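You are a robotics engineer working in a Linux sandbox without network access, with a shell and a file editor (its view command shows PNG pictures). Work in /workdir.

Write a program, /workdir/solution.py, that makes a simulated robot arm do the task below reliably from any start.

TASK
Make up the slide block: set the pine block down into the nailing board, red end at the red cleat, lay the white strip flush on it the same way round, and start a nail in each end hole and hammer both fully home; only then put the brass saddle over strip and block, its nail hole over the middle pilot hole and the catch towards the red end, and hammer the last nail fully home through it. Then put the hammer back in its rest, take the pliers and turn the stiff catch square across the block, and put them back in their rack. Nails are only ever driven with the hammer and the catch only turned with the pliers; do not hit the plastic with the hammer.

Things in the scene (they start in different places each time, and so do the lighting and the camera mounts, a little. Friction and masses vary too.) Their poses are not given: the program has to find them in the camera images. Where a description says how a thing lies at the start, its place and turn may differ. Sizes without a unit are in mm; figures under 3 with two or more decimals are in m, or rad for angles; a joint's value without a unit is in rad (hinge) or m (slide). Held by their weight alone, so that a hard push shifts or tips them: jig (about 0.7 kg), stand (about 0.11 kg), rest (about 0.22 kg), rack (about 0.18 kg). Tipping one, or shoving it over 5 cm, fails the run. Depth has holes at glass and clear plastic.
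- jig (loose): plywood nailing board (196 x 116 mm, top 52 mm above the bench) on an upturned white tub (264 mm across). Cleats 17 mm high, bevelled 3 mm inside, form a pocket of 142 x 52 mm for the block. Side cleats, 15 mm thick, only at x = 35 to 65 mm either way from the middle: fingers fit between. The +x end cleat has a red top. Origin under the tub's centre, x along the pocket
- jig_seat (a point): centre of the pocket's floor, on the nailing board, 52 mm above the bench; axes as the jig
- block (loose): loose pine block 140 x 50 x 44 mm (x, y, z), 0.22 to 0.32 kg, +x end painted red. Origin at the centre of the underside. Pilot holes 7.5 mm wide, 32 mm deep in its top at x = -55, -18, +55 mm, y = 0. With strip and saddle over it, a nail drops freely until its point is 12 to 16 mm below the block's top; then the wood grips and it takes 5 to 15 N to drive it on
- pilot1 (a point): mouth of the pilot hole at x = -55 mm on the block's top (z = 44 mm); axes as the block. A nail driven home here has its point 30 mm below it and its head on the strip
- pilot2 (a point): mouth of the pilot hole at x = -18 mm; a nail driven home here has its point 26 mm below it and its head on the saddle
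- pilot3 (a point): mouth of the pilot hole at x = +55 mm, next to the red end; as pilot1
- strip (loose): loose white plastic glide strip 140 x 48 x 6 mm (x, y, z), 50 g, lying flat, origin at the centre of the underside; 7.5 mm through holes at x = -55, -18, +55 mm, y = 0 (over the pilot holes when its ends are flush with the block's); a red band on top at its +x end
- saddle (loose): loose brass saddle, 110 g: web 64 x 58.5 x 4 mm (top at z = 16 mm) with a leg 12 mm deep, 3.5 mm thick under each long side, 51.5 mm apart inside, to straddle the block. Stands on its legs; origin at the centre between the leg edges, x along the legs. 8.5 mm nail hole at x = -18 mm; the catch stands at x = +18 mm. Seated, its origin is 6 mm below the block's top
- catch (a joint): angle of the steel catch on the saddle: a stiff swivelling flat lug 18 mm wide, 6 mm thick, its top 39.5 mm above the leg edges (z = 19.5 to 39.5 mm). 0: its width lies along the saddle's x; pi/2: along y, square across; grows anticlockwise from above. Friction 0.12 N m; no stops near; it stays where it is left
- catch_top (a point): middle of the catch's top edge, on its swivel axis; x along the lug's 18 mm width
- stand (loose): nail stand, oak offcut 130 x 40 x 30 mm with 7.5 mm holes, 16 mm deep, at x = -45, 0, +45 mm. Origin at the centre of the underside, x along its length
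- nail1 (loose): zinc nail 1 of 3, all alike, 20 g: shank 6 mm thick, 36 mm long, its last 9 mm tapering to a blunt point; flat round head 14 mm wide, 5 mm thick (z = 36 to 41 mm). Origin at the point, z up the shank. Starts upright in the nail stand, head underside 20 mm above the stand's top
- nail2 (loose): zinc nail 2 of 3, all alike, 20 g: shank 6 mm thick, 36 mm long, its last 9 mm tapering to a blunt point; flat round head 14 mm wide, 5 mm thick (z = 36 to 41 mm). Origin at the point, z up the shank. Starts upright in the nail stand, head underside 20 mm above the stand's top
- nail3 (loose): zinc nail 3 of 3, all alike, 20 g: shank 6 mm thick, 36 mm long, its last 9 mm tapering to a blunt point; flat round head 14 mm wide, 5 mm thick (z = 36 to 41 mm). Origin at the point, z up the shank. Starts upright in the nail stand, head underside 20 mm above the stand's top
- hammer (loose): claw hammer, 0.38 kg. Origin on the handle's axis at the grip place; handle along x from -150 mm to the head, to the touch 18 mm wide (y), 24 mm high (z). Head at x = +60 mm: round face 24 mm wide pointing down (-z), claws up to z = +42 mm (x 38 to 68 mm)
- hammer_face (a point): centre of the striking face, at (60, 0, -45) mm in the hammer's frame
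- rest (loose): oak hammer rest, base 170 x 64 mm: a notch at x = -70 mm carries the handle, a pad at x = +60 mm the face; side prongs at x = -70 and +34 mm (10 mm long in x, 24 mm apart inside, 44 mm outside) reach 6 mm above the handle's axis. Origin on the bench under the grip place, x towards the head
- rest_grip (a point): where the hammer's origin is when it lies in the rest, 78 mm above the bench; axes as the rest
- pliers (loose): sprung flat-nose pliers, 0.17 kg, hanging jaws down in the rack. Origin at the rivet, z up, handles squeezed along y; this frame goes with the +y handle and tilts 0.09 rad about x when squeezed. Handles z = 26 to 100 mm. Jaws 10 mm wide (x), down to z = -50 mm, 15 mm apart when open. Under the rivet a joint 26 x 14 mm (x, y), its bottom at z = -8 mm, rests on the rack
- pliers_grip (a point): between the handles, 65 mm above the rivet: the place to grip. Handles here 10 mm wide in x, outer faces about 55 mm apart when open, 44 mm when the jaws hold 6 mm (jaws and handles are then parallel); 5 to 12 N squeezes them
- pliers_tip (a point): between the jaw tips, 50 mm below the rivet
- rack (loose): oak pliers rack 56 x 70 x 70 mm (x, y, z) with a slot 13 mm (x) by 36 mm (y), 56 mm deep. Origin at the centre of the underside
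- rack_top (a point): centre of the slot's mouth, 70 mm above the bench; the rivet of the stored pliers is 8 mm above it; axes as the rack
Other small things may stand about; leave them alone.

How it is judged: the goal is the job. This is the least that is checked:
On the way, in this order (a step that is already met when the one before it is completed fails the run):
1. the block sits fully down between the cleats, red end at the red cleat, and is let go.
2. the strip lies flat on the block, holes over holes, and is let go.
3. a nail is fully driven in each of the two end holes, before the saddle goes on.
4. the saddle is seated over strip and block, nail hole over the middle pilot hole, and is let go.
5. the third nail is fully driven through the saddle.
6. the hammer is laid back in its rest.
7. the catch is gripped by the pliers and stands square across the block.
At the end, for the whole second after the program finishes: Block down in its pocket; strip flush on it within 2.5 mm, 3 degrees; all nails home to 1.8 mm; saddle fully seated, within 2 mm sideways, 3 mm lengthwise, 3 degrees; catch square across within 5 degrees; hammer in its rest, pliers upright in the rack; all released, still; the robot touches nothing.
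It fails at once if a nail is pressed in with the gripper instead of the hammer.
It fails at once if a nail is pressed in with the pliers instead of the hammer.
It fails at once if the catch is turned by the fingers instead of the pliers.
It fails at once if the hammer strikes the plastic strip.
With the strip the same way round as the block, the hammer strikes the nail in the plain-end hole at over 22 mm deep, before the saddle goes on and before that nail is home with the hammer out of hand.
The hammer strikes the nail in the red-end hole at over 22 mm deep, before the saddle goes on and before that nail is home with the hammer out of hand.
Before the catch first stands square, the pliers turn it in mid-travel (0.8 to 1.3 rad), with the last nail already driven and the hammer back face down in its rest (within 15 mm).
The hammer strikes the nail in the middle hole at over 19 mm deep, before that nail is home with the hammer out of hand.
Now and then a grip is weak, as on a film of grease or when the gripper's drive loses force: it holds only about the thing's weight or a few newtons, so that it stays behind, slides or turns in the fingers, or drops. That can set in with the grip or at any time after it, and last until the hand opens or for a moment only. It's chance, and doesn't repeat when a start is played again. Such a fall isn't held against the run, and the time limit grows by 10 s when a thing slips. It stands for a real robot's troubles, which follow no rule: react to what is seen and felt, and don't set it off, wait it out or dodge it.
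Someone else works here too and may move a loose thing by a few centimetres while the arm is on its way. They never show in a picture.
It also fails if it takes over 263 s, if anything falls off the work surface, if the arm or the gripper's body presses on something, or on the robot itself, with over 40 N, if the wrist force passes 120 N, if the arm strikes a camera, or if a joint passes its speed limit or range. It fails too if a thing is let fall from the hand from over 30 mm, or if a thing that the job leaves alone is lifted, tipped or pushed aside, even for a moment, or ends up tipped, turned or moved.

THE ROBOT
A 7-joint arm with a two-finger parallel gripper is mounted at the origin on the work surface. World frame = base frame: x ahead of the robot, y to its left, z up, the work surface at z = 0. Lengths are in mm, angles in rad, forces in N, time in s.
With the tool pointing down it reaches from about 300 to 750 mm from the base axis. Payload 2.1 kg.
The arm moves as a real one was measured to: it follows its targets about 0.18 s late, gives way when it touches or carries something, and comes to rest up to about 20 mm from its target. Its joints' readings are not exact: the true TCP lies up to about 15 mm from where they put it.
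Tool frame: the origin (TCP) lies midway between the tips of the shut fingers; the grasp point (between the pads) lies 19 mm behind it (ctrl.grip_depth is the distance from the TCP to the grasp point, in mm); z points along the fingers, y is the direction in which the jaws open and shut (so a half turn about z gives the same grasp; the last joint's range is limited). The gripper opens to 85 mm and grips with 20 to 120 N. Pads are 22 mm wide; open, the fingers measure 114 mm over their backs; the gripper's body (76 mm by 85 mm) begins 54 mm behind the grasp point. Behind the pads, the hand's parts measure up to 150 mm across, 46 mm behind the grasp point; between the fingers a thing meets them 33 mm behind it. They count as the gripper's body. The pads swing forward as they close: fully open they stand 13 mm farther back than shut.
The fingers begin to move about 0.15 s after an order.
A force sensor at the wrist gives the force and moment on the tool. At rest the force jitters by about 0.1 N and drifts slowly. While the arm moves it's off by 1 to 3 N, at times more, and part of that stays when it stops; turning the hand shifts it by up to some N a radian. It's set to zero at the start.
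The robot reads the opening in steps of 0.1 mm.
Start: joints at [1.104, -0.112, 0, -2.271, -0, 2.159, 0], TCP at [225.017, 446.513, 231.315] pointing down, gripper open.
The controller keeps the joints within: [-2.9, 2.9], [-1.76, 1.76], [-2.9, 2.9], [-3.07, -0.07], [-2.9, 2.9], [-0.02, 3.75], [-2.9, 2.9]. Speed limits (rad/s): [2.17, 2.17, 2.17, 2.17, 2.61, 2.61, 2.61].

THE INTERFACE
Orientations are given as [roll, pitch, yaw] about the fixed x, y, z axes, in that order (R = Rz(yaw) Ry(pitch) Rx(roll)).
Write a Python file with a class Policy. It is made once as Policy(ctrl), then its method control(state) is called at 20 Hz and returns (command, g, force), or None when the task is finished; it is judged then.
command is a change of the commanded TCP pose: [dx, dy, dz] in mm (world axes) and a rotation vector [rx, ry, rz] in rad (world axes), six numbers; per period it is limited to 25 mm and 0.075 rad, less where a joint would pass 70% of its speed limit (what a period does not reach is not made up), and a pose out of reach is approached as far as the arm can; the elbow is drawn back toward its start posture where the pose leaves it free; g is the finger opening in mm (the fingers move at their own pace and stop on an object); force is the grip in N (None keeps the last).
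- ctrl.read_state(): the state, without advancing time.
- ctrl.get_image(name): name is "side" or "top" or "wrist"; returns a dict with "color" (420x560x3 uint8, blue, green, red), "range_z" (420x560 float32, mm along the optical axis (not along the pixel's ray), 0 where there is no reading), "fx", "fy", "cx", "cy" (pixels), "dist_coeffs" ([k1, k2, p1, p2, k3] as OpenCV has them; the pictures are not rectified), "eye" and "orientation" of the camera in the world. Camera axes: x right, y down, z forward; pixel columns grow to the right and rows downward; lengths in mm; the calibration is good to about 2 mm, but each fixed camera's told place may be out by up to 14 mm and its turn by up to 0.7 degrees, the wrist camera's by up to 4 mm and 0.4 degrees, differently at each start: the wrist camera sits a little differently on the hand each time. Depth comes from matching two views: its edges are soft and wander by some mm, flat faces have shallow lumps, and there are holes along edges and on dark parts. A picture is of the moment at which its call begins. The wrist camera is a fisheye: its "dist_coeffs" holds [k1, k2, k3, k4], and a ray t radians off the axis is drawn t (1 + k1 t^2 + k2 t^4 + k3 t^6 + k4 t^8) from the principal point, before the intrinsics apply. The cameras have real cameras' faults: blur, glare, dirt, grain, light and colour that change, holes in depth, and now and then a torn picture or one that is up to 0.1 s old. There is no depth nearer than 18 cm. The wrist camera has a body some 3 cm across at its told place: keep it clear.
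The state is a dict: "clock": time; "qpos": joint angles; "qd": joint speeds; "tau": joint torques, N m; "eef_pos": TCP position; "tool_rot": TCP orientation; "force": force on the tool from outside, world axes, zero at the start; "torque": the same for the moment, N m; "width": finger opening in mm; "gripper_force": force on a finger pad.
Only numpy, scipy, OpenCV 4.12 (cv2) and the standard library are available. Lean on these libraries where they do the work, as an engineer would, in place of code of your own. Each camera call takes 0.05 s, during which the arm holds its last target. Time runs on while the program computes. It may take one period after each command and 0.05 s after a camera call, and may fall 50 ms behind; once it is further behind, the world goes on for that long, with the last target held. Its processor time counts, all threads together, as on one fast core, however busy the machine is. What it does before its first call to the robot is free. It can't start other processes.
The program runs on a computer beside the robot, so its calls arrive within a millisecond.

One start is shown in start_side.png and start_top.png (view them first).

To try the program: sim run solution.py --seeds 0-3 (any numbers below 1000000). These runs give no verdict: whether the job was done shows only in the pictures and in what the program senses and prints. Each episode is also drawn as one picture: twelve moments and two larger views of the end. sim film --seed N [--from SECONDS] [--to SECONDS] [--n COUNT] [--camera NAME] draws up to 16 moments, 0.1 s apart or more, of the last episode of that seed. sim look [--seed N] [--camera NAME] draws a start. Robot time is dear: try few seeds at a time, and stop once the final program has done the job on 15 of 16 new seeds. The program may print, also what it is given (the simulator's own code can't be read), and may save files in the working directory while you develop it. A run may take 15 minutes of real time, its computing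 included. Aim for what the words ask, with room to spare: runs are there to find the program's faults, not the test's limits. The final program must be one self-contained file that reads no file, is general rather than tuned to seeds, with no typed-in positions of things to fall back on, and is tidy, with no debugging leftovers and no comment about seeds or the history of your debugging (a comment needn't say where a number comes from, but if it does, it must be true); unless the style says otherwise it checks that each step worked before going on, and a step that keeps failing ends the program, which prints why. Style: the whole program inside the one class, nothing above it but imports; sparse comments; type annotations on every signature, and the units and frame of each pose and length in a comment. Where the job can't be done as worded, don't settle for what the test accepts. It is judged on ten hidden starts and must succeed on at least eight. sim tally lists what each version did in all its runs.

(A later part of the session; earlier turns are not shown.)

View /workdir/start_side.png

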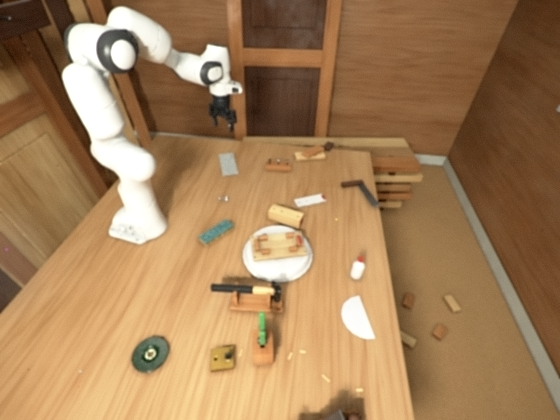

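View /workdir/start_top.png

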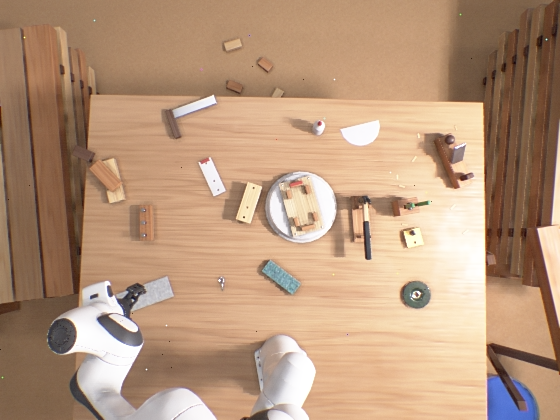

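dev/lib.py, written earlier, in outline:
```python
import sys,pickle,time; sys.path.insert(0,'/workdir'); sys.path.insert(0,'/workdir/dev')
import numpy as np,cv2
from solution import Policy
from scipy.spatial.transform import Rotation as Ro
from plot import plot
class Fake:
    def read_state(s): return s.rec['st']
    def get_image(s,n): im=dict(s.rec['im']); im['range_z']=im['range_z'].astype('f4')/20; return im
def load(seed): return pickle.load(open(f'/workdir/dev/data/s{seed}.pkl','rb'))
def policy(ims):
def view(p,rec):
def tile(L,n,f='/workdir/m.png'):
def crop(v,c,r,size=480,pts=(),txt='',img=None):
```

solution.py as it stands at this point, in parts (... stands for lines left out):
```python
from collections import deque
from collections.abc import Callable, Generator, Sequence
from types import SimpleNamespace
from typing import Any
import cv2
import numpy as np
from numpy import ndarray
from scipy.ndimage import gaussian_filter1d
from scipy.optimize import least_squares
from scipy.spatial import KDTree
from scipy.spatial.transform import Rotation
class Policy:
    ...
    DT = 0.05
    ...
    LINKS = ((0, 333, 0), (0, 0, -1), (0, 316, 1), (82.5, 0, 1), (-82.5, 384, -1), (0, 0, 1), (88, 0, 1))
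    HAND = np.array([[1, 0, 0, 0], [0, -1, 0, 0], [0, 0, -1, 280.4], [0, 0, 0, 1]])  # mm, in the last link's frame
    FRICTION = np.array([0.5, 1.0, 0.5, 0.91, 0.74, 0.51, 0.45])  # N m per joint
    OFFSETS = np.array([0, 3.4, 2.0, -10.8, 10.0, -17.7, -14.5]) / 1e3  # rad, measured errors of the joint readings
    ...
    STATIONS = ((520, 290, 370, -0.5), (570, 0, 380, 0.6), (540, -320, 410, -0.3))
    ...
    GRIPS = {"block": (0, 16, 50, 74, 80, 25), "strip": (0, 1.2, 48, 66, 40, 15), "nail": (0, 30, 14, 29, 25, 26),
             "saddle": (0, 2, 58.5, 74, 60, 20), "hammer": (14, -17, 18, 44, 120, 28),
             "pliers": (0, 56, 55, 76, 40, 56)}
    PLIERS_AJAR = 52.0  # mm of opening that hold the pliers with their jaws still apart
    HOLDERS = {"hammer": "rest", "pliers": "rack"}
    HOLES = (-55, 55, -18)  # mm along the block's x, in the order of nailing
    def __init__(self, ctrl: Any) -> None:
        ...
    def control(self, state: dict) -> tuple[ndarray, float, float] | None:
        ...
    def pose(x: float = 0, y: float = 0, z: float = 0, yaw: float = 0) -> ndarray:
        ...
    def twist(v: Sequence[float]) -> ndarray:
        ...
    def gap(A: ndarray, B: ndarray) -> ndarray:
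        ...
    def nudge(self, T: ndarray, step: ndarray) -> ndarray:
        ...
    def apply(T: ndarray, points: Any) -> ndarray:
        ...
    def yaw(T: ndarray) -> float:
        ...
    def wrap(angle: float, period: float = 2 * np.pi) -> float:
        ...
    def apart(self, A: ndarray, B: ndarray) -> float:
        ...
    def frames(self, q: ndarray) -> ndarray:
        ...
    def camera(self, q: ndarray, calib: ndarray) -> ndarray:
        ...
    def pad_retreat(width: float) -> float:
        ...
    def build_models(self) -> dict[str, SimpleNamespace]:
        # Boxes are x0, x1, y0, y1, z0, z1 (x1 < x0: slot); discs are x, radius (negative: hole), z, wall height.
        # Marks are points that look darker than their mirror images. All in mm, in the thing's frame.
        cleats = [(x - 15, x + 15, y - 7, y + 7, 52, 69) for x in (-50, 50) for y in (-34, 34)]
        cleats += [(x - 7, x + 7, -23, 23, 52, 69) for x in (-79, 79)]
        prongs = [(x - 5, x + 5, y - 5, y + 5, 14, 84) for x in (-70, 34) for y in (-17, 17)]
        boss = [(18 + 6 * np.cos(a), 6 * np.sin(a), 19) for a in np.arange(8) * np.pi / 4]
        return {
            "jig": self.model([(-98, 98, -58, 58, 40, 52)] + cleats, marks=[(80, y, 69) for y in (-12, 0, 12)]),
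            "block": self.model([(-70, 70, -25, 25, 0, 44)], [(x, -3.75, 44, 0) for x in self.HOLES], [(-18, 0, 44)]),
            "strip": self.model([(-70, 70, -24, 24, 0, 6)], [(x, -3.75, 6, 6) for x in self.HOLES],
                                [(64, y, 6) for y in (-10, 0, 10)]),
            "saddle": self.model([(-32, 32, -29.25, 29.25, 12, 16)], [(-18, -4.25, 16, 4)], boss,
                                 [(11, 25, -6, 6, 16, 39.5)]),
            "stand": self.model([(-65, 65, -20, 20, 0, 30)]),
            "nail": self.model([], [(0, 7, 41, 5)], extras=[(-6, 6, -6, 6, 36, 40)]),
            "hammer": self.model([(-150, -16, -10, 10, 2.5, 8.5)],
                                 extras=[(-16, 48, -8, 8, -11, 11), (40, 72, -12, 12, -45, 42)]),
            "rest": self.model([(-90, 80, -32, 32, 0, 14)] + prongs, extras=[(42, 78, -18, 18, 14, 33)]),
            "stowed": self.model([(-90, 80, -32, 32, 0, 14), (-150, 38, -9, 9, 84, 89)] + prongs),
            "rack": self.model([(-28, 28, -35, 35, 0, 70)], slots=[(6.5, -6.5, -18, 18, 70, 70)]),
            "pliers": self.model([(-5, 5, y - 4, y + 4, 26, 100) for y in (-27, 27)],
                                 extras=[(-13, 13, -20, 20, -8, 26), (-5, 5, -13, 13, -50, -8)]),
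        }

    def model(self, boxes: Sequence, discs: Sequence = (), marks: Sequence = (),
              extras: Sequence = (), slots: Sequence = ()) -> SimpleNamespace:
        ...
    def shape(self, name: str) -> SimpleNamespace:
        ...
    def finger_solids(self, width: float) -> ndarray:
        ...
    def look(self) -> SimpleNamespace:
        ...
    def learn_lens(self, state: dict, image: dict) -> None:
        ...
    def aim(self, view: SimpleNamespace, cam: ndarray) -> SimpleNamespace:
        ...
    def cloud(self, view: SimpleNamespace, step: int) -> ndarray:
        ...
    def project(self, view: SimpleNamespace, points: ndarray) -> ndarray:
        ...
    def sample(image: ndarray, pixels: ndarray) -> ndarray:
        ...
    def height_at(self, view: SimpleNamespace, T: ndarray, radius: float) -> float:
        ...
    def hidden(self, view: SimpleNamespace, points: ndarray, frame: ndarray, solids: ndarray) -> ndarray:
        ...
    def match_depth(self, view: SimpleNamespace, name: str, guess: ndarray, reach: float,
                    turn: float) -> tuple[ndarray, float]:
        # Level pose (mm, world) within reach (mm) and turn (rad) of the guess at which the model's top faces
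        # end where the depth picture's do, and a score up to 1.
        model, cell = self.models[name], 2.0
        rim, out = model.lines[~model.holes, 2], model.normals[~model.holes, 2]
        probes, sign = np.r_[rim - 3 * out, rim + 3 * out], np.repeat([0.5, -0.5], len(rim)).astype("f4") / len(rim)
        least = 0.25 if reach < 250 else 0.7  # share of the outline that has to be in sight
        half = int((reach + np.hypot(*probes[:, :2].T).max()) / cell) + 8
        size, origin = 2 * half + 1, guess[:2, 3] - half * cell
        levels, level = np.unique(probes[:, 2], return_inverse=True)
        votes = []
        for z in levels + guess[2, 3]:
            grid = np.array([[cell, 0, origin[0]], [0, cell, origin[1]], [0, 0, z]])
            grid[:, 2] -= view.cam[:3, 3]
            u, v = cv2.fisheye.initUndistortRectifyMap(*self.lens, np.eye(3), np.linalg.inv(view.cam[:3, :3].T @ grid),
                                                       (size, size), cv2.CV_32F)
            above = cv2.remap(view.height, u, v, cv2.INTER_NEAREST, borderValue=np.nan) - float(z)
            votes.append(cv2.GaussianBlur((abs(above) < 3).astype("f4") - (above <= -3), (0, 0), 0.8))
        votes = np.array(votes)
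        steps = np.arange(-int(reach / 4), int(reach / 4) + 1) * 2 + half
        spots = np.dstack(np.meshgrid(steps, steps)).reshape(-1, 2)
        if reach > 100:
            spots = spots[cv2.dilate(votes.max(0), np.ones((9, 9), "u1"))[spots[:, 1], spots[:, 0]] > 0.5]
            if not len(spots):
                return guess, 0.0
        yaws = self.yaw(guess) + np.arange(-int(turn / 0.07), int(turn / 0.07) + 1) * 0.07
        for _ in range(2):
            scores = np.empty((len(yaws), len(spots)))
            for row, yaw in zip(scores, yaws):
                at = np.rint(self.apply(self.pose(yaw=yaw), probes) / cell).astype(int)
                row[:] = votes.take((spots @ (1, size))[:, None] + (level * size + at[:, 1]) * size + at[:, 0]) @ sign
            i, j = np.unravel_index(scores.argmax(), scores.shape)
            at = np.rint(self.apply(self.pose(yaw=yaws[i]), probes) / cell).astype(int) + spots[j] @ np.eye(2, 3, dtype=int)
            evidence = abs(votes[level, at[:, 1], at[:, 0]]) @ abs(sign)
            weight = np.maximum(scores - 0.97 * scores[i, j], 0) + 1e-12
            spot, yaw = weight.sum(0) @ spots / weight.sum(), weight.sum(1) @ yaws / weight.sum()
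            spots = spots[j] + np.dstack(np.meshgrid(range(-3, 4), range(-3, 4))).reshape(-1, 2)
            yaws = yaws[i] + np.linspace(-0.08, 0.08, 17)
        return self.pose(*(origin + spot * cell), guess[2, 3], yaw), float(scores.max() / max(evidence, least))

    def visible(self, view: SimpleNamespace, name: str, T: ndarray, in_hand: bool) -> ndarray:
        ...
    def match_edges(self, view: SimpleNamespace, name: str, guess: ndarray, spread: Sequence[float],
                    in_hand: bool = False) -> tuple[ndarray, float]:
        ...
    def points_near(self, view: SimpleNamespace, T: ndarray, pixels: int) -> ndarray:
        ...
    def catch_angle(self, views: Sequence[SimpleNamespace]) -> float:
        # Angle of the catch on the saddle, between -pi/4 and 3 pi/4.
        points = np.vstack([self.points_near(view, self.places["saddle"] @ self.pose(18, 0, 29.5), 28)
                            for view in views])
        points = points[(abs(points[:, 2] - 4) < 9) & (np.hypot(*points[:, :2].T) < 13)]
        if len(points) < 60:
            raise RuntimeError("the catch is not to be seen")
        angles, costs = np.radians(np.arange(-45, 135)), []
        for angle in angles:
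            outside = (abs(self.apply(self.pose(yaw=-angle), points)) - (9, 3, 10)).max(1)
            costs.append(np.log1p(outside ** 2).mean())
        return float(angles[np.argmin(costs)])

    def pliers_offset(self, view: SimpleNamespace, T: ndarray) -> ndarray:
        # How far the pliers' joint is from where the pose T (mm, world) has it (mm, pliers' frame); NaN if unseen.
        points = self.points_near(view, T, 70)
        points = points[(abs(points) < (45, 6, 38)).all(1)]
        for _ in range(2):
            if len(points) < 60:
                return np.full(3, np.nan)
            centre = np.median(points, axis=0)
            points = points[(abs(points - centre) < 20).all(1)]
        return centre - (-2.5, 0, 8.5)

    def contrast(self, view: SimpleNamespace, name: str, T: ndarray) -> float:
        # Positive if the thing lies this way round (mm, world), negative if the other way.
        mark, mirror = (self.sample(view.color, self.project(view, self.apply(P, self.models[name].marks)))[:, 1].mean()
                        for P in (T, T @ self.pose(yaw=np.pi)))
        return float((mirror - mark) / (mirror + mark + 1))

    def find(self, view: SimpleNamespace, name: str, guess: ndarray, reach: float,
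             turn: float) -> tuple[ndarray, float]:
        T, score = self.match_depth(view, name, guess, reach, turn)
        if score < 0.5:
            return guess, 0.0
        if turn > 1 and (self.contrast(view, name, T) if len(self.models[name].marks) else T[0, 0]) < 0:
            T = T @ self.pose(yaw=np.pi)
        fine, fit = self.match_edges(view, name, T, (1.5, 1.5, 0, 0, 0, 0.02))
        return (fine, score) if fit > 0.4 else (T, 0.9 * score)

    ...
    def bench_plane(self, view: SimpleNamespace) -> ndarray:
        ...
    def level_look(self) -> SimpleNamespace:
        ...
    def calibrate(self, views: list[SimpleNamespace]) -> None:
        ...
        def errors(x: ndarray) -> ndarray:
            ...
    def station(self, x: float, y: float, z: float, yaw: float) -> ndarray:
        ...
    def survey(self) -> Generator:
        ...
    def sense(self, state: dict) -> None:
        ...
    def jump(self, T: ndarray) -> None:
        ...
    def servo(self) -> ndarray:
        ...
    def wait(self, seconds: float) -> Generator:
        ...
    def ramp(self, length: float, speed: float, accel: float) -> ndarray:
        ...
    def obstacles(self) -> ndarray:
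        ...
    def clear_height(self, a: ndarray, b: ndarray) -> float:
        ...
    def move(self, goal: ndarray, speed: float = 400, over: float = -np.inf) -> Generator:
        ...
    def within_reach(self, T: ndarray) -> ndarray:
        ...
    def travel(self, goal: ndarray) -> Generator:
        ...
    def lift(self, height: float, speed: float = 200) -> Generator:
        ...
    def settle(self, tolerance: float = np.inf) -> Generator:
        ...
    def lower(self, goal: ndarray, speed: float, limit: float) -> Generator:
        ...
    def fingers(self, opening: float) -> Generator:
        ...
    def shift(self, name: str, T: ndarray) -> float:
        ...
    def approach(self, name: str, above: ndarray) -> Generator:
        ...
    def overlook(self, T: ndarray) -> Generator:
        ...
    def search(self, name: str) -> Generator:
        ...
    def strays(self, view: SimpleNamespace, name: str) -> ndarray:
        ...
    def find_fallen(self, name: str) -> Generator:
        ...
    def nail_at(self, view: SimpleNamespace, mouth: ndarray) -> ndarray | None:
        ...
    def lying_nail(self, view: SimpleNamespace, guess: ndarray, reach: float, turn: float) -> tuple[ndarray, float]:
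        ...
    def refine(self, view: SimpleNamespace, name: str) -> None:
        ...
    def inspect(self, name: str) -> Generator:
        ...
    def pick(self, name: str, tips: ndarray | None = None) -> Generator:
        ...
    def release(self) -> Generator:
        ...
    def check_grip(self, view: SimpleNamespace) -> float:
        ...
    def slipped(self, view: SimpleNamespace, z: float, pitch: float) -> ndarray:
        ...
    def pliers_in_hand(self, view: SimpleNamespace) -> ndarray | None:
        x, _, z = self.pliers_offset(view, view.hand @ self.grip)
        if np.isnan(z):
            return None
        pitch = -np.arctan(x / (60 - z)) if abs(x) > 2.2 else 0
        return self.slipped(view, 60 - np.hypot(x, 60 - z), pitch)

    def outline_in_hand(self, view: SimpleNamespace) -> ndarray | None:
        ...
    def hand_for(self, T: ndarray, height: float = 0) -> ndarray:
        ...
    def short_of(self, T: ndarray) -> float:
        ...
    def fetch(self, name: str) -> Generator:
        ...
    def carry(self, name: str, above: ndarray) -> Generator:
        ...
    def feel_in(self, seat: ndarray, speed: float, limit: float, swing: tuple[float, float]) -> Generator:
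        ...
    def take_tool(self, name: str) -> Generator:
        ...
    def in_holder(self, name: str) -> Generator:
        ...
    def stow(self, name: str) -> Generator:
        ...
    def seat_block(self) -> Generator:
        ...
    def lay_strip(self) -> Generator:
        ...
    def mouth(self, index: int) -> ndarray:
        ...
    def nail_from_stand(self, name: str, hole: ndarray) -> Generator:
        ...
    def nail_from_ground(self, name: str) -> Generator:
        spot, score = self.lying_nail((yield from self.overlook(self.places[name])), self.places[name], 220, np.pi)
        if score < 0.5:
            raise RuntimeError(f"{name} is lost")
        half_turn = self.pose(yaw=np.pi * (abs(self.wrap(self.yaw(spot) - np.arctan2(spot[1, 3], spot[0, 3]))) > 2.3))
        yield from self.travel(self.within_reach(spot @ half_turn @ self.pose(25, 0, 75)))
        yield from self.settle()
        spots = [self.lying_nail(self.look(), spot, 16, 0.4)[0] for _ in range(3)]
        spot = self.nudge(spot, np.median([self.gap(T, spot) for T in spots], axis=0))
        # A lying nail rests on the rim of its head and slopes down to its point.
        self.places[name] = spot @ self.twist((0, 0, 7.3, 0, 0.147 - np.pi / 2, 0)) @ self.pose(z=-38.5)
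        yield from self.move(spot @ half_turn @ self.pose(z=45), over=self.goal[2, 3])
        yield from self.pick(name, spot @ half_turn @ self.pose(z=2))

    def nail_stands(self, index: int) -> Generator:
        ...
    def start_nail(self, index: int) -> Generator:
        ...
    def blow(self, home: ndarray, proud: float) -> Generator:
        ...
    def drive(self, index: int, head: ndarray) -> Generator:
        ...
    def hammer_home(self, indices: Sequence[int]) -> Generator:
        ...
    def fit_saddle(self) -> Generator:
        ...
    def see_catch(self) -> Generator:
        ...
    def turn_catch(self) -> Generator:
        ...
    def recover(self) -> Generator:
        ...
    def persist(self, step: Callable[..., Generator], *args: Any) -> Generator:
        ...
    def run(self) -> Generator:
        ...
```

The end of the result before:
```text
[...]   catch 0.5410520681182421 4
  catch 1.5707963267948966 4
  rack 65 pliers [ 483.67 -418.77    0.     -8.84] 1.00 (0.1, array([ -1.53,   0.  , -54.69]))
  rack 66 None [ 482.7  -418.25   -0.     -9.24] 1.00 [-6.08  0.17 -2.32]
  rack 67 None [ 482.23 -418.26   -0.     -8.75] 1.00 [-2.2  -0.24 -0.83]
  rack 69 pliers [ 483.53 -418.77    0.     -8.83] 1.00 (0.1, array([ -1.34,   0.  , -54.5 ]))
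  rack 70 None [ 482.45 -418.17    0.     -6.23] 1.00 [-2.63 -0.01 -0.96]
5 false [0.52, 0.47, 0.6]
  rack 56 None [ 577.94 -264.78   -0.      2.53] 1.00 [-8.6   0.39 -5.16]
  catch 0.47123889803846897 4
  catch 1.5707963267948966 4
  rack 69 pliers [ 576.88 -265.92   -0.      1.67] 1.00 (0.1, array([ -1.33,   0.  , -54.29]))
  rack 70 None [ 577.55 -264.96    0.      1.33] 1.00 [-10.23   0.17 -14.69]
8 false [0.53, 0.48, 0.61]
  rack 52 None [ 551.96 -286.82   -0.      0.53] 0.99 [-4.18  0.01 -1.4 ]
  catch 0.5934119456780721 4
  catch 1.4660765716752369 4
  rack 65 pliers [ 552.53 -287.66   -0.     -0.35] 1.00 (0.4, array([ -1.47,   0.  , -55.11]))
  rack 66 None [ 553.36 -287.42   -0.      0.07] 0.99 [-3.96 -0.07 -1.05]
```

```bash
cd /workdir && python3 - <<'E'
s=open('solution.py').read()
def rep(a,b):
    global s
    assert s.count(a)==1,(s.count(a),a); s=s.replace(a,b)
def between(a,b,new):
    global s
    i=s.index(a); j=s.index(b,i); s=s[:i]+new+s[j:]
between('''        for _ in range(2):
            if len(points) < 60:''','''    def contrast(''','''        if len(points) < 60:
            return np.full(3, np.nan)
        return np.median(points[points[:, 2] > np.percentile(points[:, 2], 90) - 13], axis=0) - (-2.2, 0, 8.7)

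''')
rep("extras=[(-13, 13, -20, 20, -8, 26), (-5, 5, -13, 13, -50, -8)]","extras=[(-13, 13, -7, 7, -8, 9), (-4, 4, -20, 20, 9, 26), (-4, 4, -12, 12, -50, -9)]")
rep('''        pitch = -np.arctan(x / (60 - z)) if abs(x) > 2.2 else 0
        return self.slipped(view, 60 - np.hypot(x, 60 - z), pitch)''','''        swung = x - np.clip(x, -2, 2)
        return self.slipped(view, 60 - np.hypot(swung, 60 - z), -np.arctan(swung / (60 - z))) @ self.pose(x - swung)''')
rep('''        if score < 0.5:
            raise RuntimeError(f"{name} is lost")''','''        if score < 0.66:
            raise RuntimeError(f"{name} is lost")''')
open('solution.py','w').write(s)
E
cat > dev/o2.py <<'E'
from lib import *
f=lambda T:np.r_[T[:3,3],Policy.yaw(T)*100]
out=[]
for seed in sys.argv[1:]:
    log,ims=load(seed); p=policy(ims); print(seed)
    cv=[]
    for i,r in enumerate(ims):
        if 'see_catch' in r['tag']: cv.append(view(p,r))
        elif cv:
            a=p.catch_angle(cv)
            if a>1:
                S=p.places['saddle']@p.pose(18,0,39.5); g=np.dstack([*np.meshgrid(np.linspace(-20,20,480),np.linspace(-20,20,480)),np.zeros((480,480))])[...,[1,0,2]]
                im=np.mean([p.sample(v.color,p.project(v,p.apply(S,g))) for v in cv],0); lo,hi=np.percentile(im[140:340,120:360],(1,75)); im=np.clip((im-lo)/(hi-lo)*255,0,255).astype('u1')
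                for y in(204,276): cv2.line(im,(0,y),(90,y),(0,255,0)); cv2.line(im,(390,y),(480,y),(0,255,0))
                cv2.putText(im,'%s %.2f'%(seed,a),(4,16),0,.6,(0,0,255),2); out.append(im)
            cv=[]
        if r['tag'].endswith('approach') and (r['held']=='pliers' and 'stow' in r['tag'] or 'in_holder' in r['tag'] and abs(r['st']['eef_pos'][2]-200)<20):
            v=view(p,r); T,s=p.find(v,'rack',p.places['rack'],72,.5); print('  rack',i,r['held'],f(T),'%.2f'%s,p.pliers_offset(v,T@p.pose(z=78)) if not r['held'] else (round(p.check_grip(v),1),p.grip[:3,3]))
tile(out,4)
E
python3 dev/o2.py 1 2 5 8
```

View /workdir/m.png

```text
1
  rack 50 None [ 507.16 -396.12    0.     -0.4 ] 1.00 [0.04 0.37 0.4 ]
  rack 64 pliers [ 505.01 -396.41   -0.      0.56] 1.00 (1.1, array([ -2.38,   0.  , -53.94]))
  rack 65 pliers [ 504.96 -396.59   -0.      0.78] 1.00 (4.0, array([ -4.44,   0.  , -53.15]))
  rack 66 pliers [ 504.98 -396.33   -0.      0.19] 1.00 (6.4, array([ -5.51,   0.  , -51.74]))
  rack 67 pliers [ 505.26 -396.35   -0.      0.53] 1.00 (6.8, array([ -3.58,   0.  , -48.04]))
2
  rack 52 None [ 481.74 -418.29    0.    -10.09] 1.00 [ 1.3  -0.32  0.21]
  rack 65 pliers [ 483.67 -418.77    0.     -8.84] 1.00 (1.1, array([ -0.65,   0.  , -54.18]))
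  rack 66 None [ 482.42 -418.07   -0.     -9.5 ] 1.00 [ 1.1  -0.51 -0.3 ]
  rack 67 None [ 482.23 -418.26   -0.     -8.75] 1.00 [1.95 0.3  0.11]
  rack 69 pliers [ 483.53 -418.77    0.     -8.83] 1.00 (1.2, array([ -0.63,   0.  , -53.52]))
  rack 70 None [ 482.45 -418.17    0.     -6.23] 1.00 [ 2.37 -0.02 -0.09]
5
  rack 56 None [ 577.94 -264.78   -0.      2.53] 1.00 [ 1.72 -0.19  1.05]
  rack 69 pliers [ 576.88 -265.92   -0.      1.67] 1.00 (1.3, array([ -2.62,  -0.  , -54.21]))
  rack 70 None [ 577.55 -264.96    0.      1.33] 1.00 [0.82 0.17 0.72]
8
  rack 52 None [ 551.96 -286.82   -0.      0.53] 0.99 [-0.07 -0.05 -0.11]
  rack 65 pliers [ 552.53 -287.66   -0.     -0.35] 1.00 (0.8, array([ -2.14,  -0.  , -54.99]))
  rack 66 None [ 553.36 -287.42   -0.      0.07] 0.99 [ 0.25 -0.38  0.16]
```

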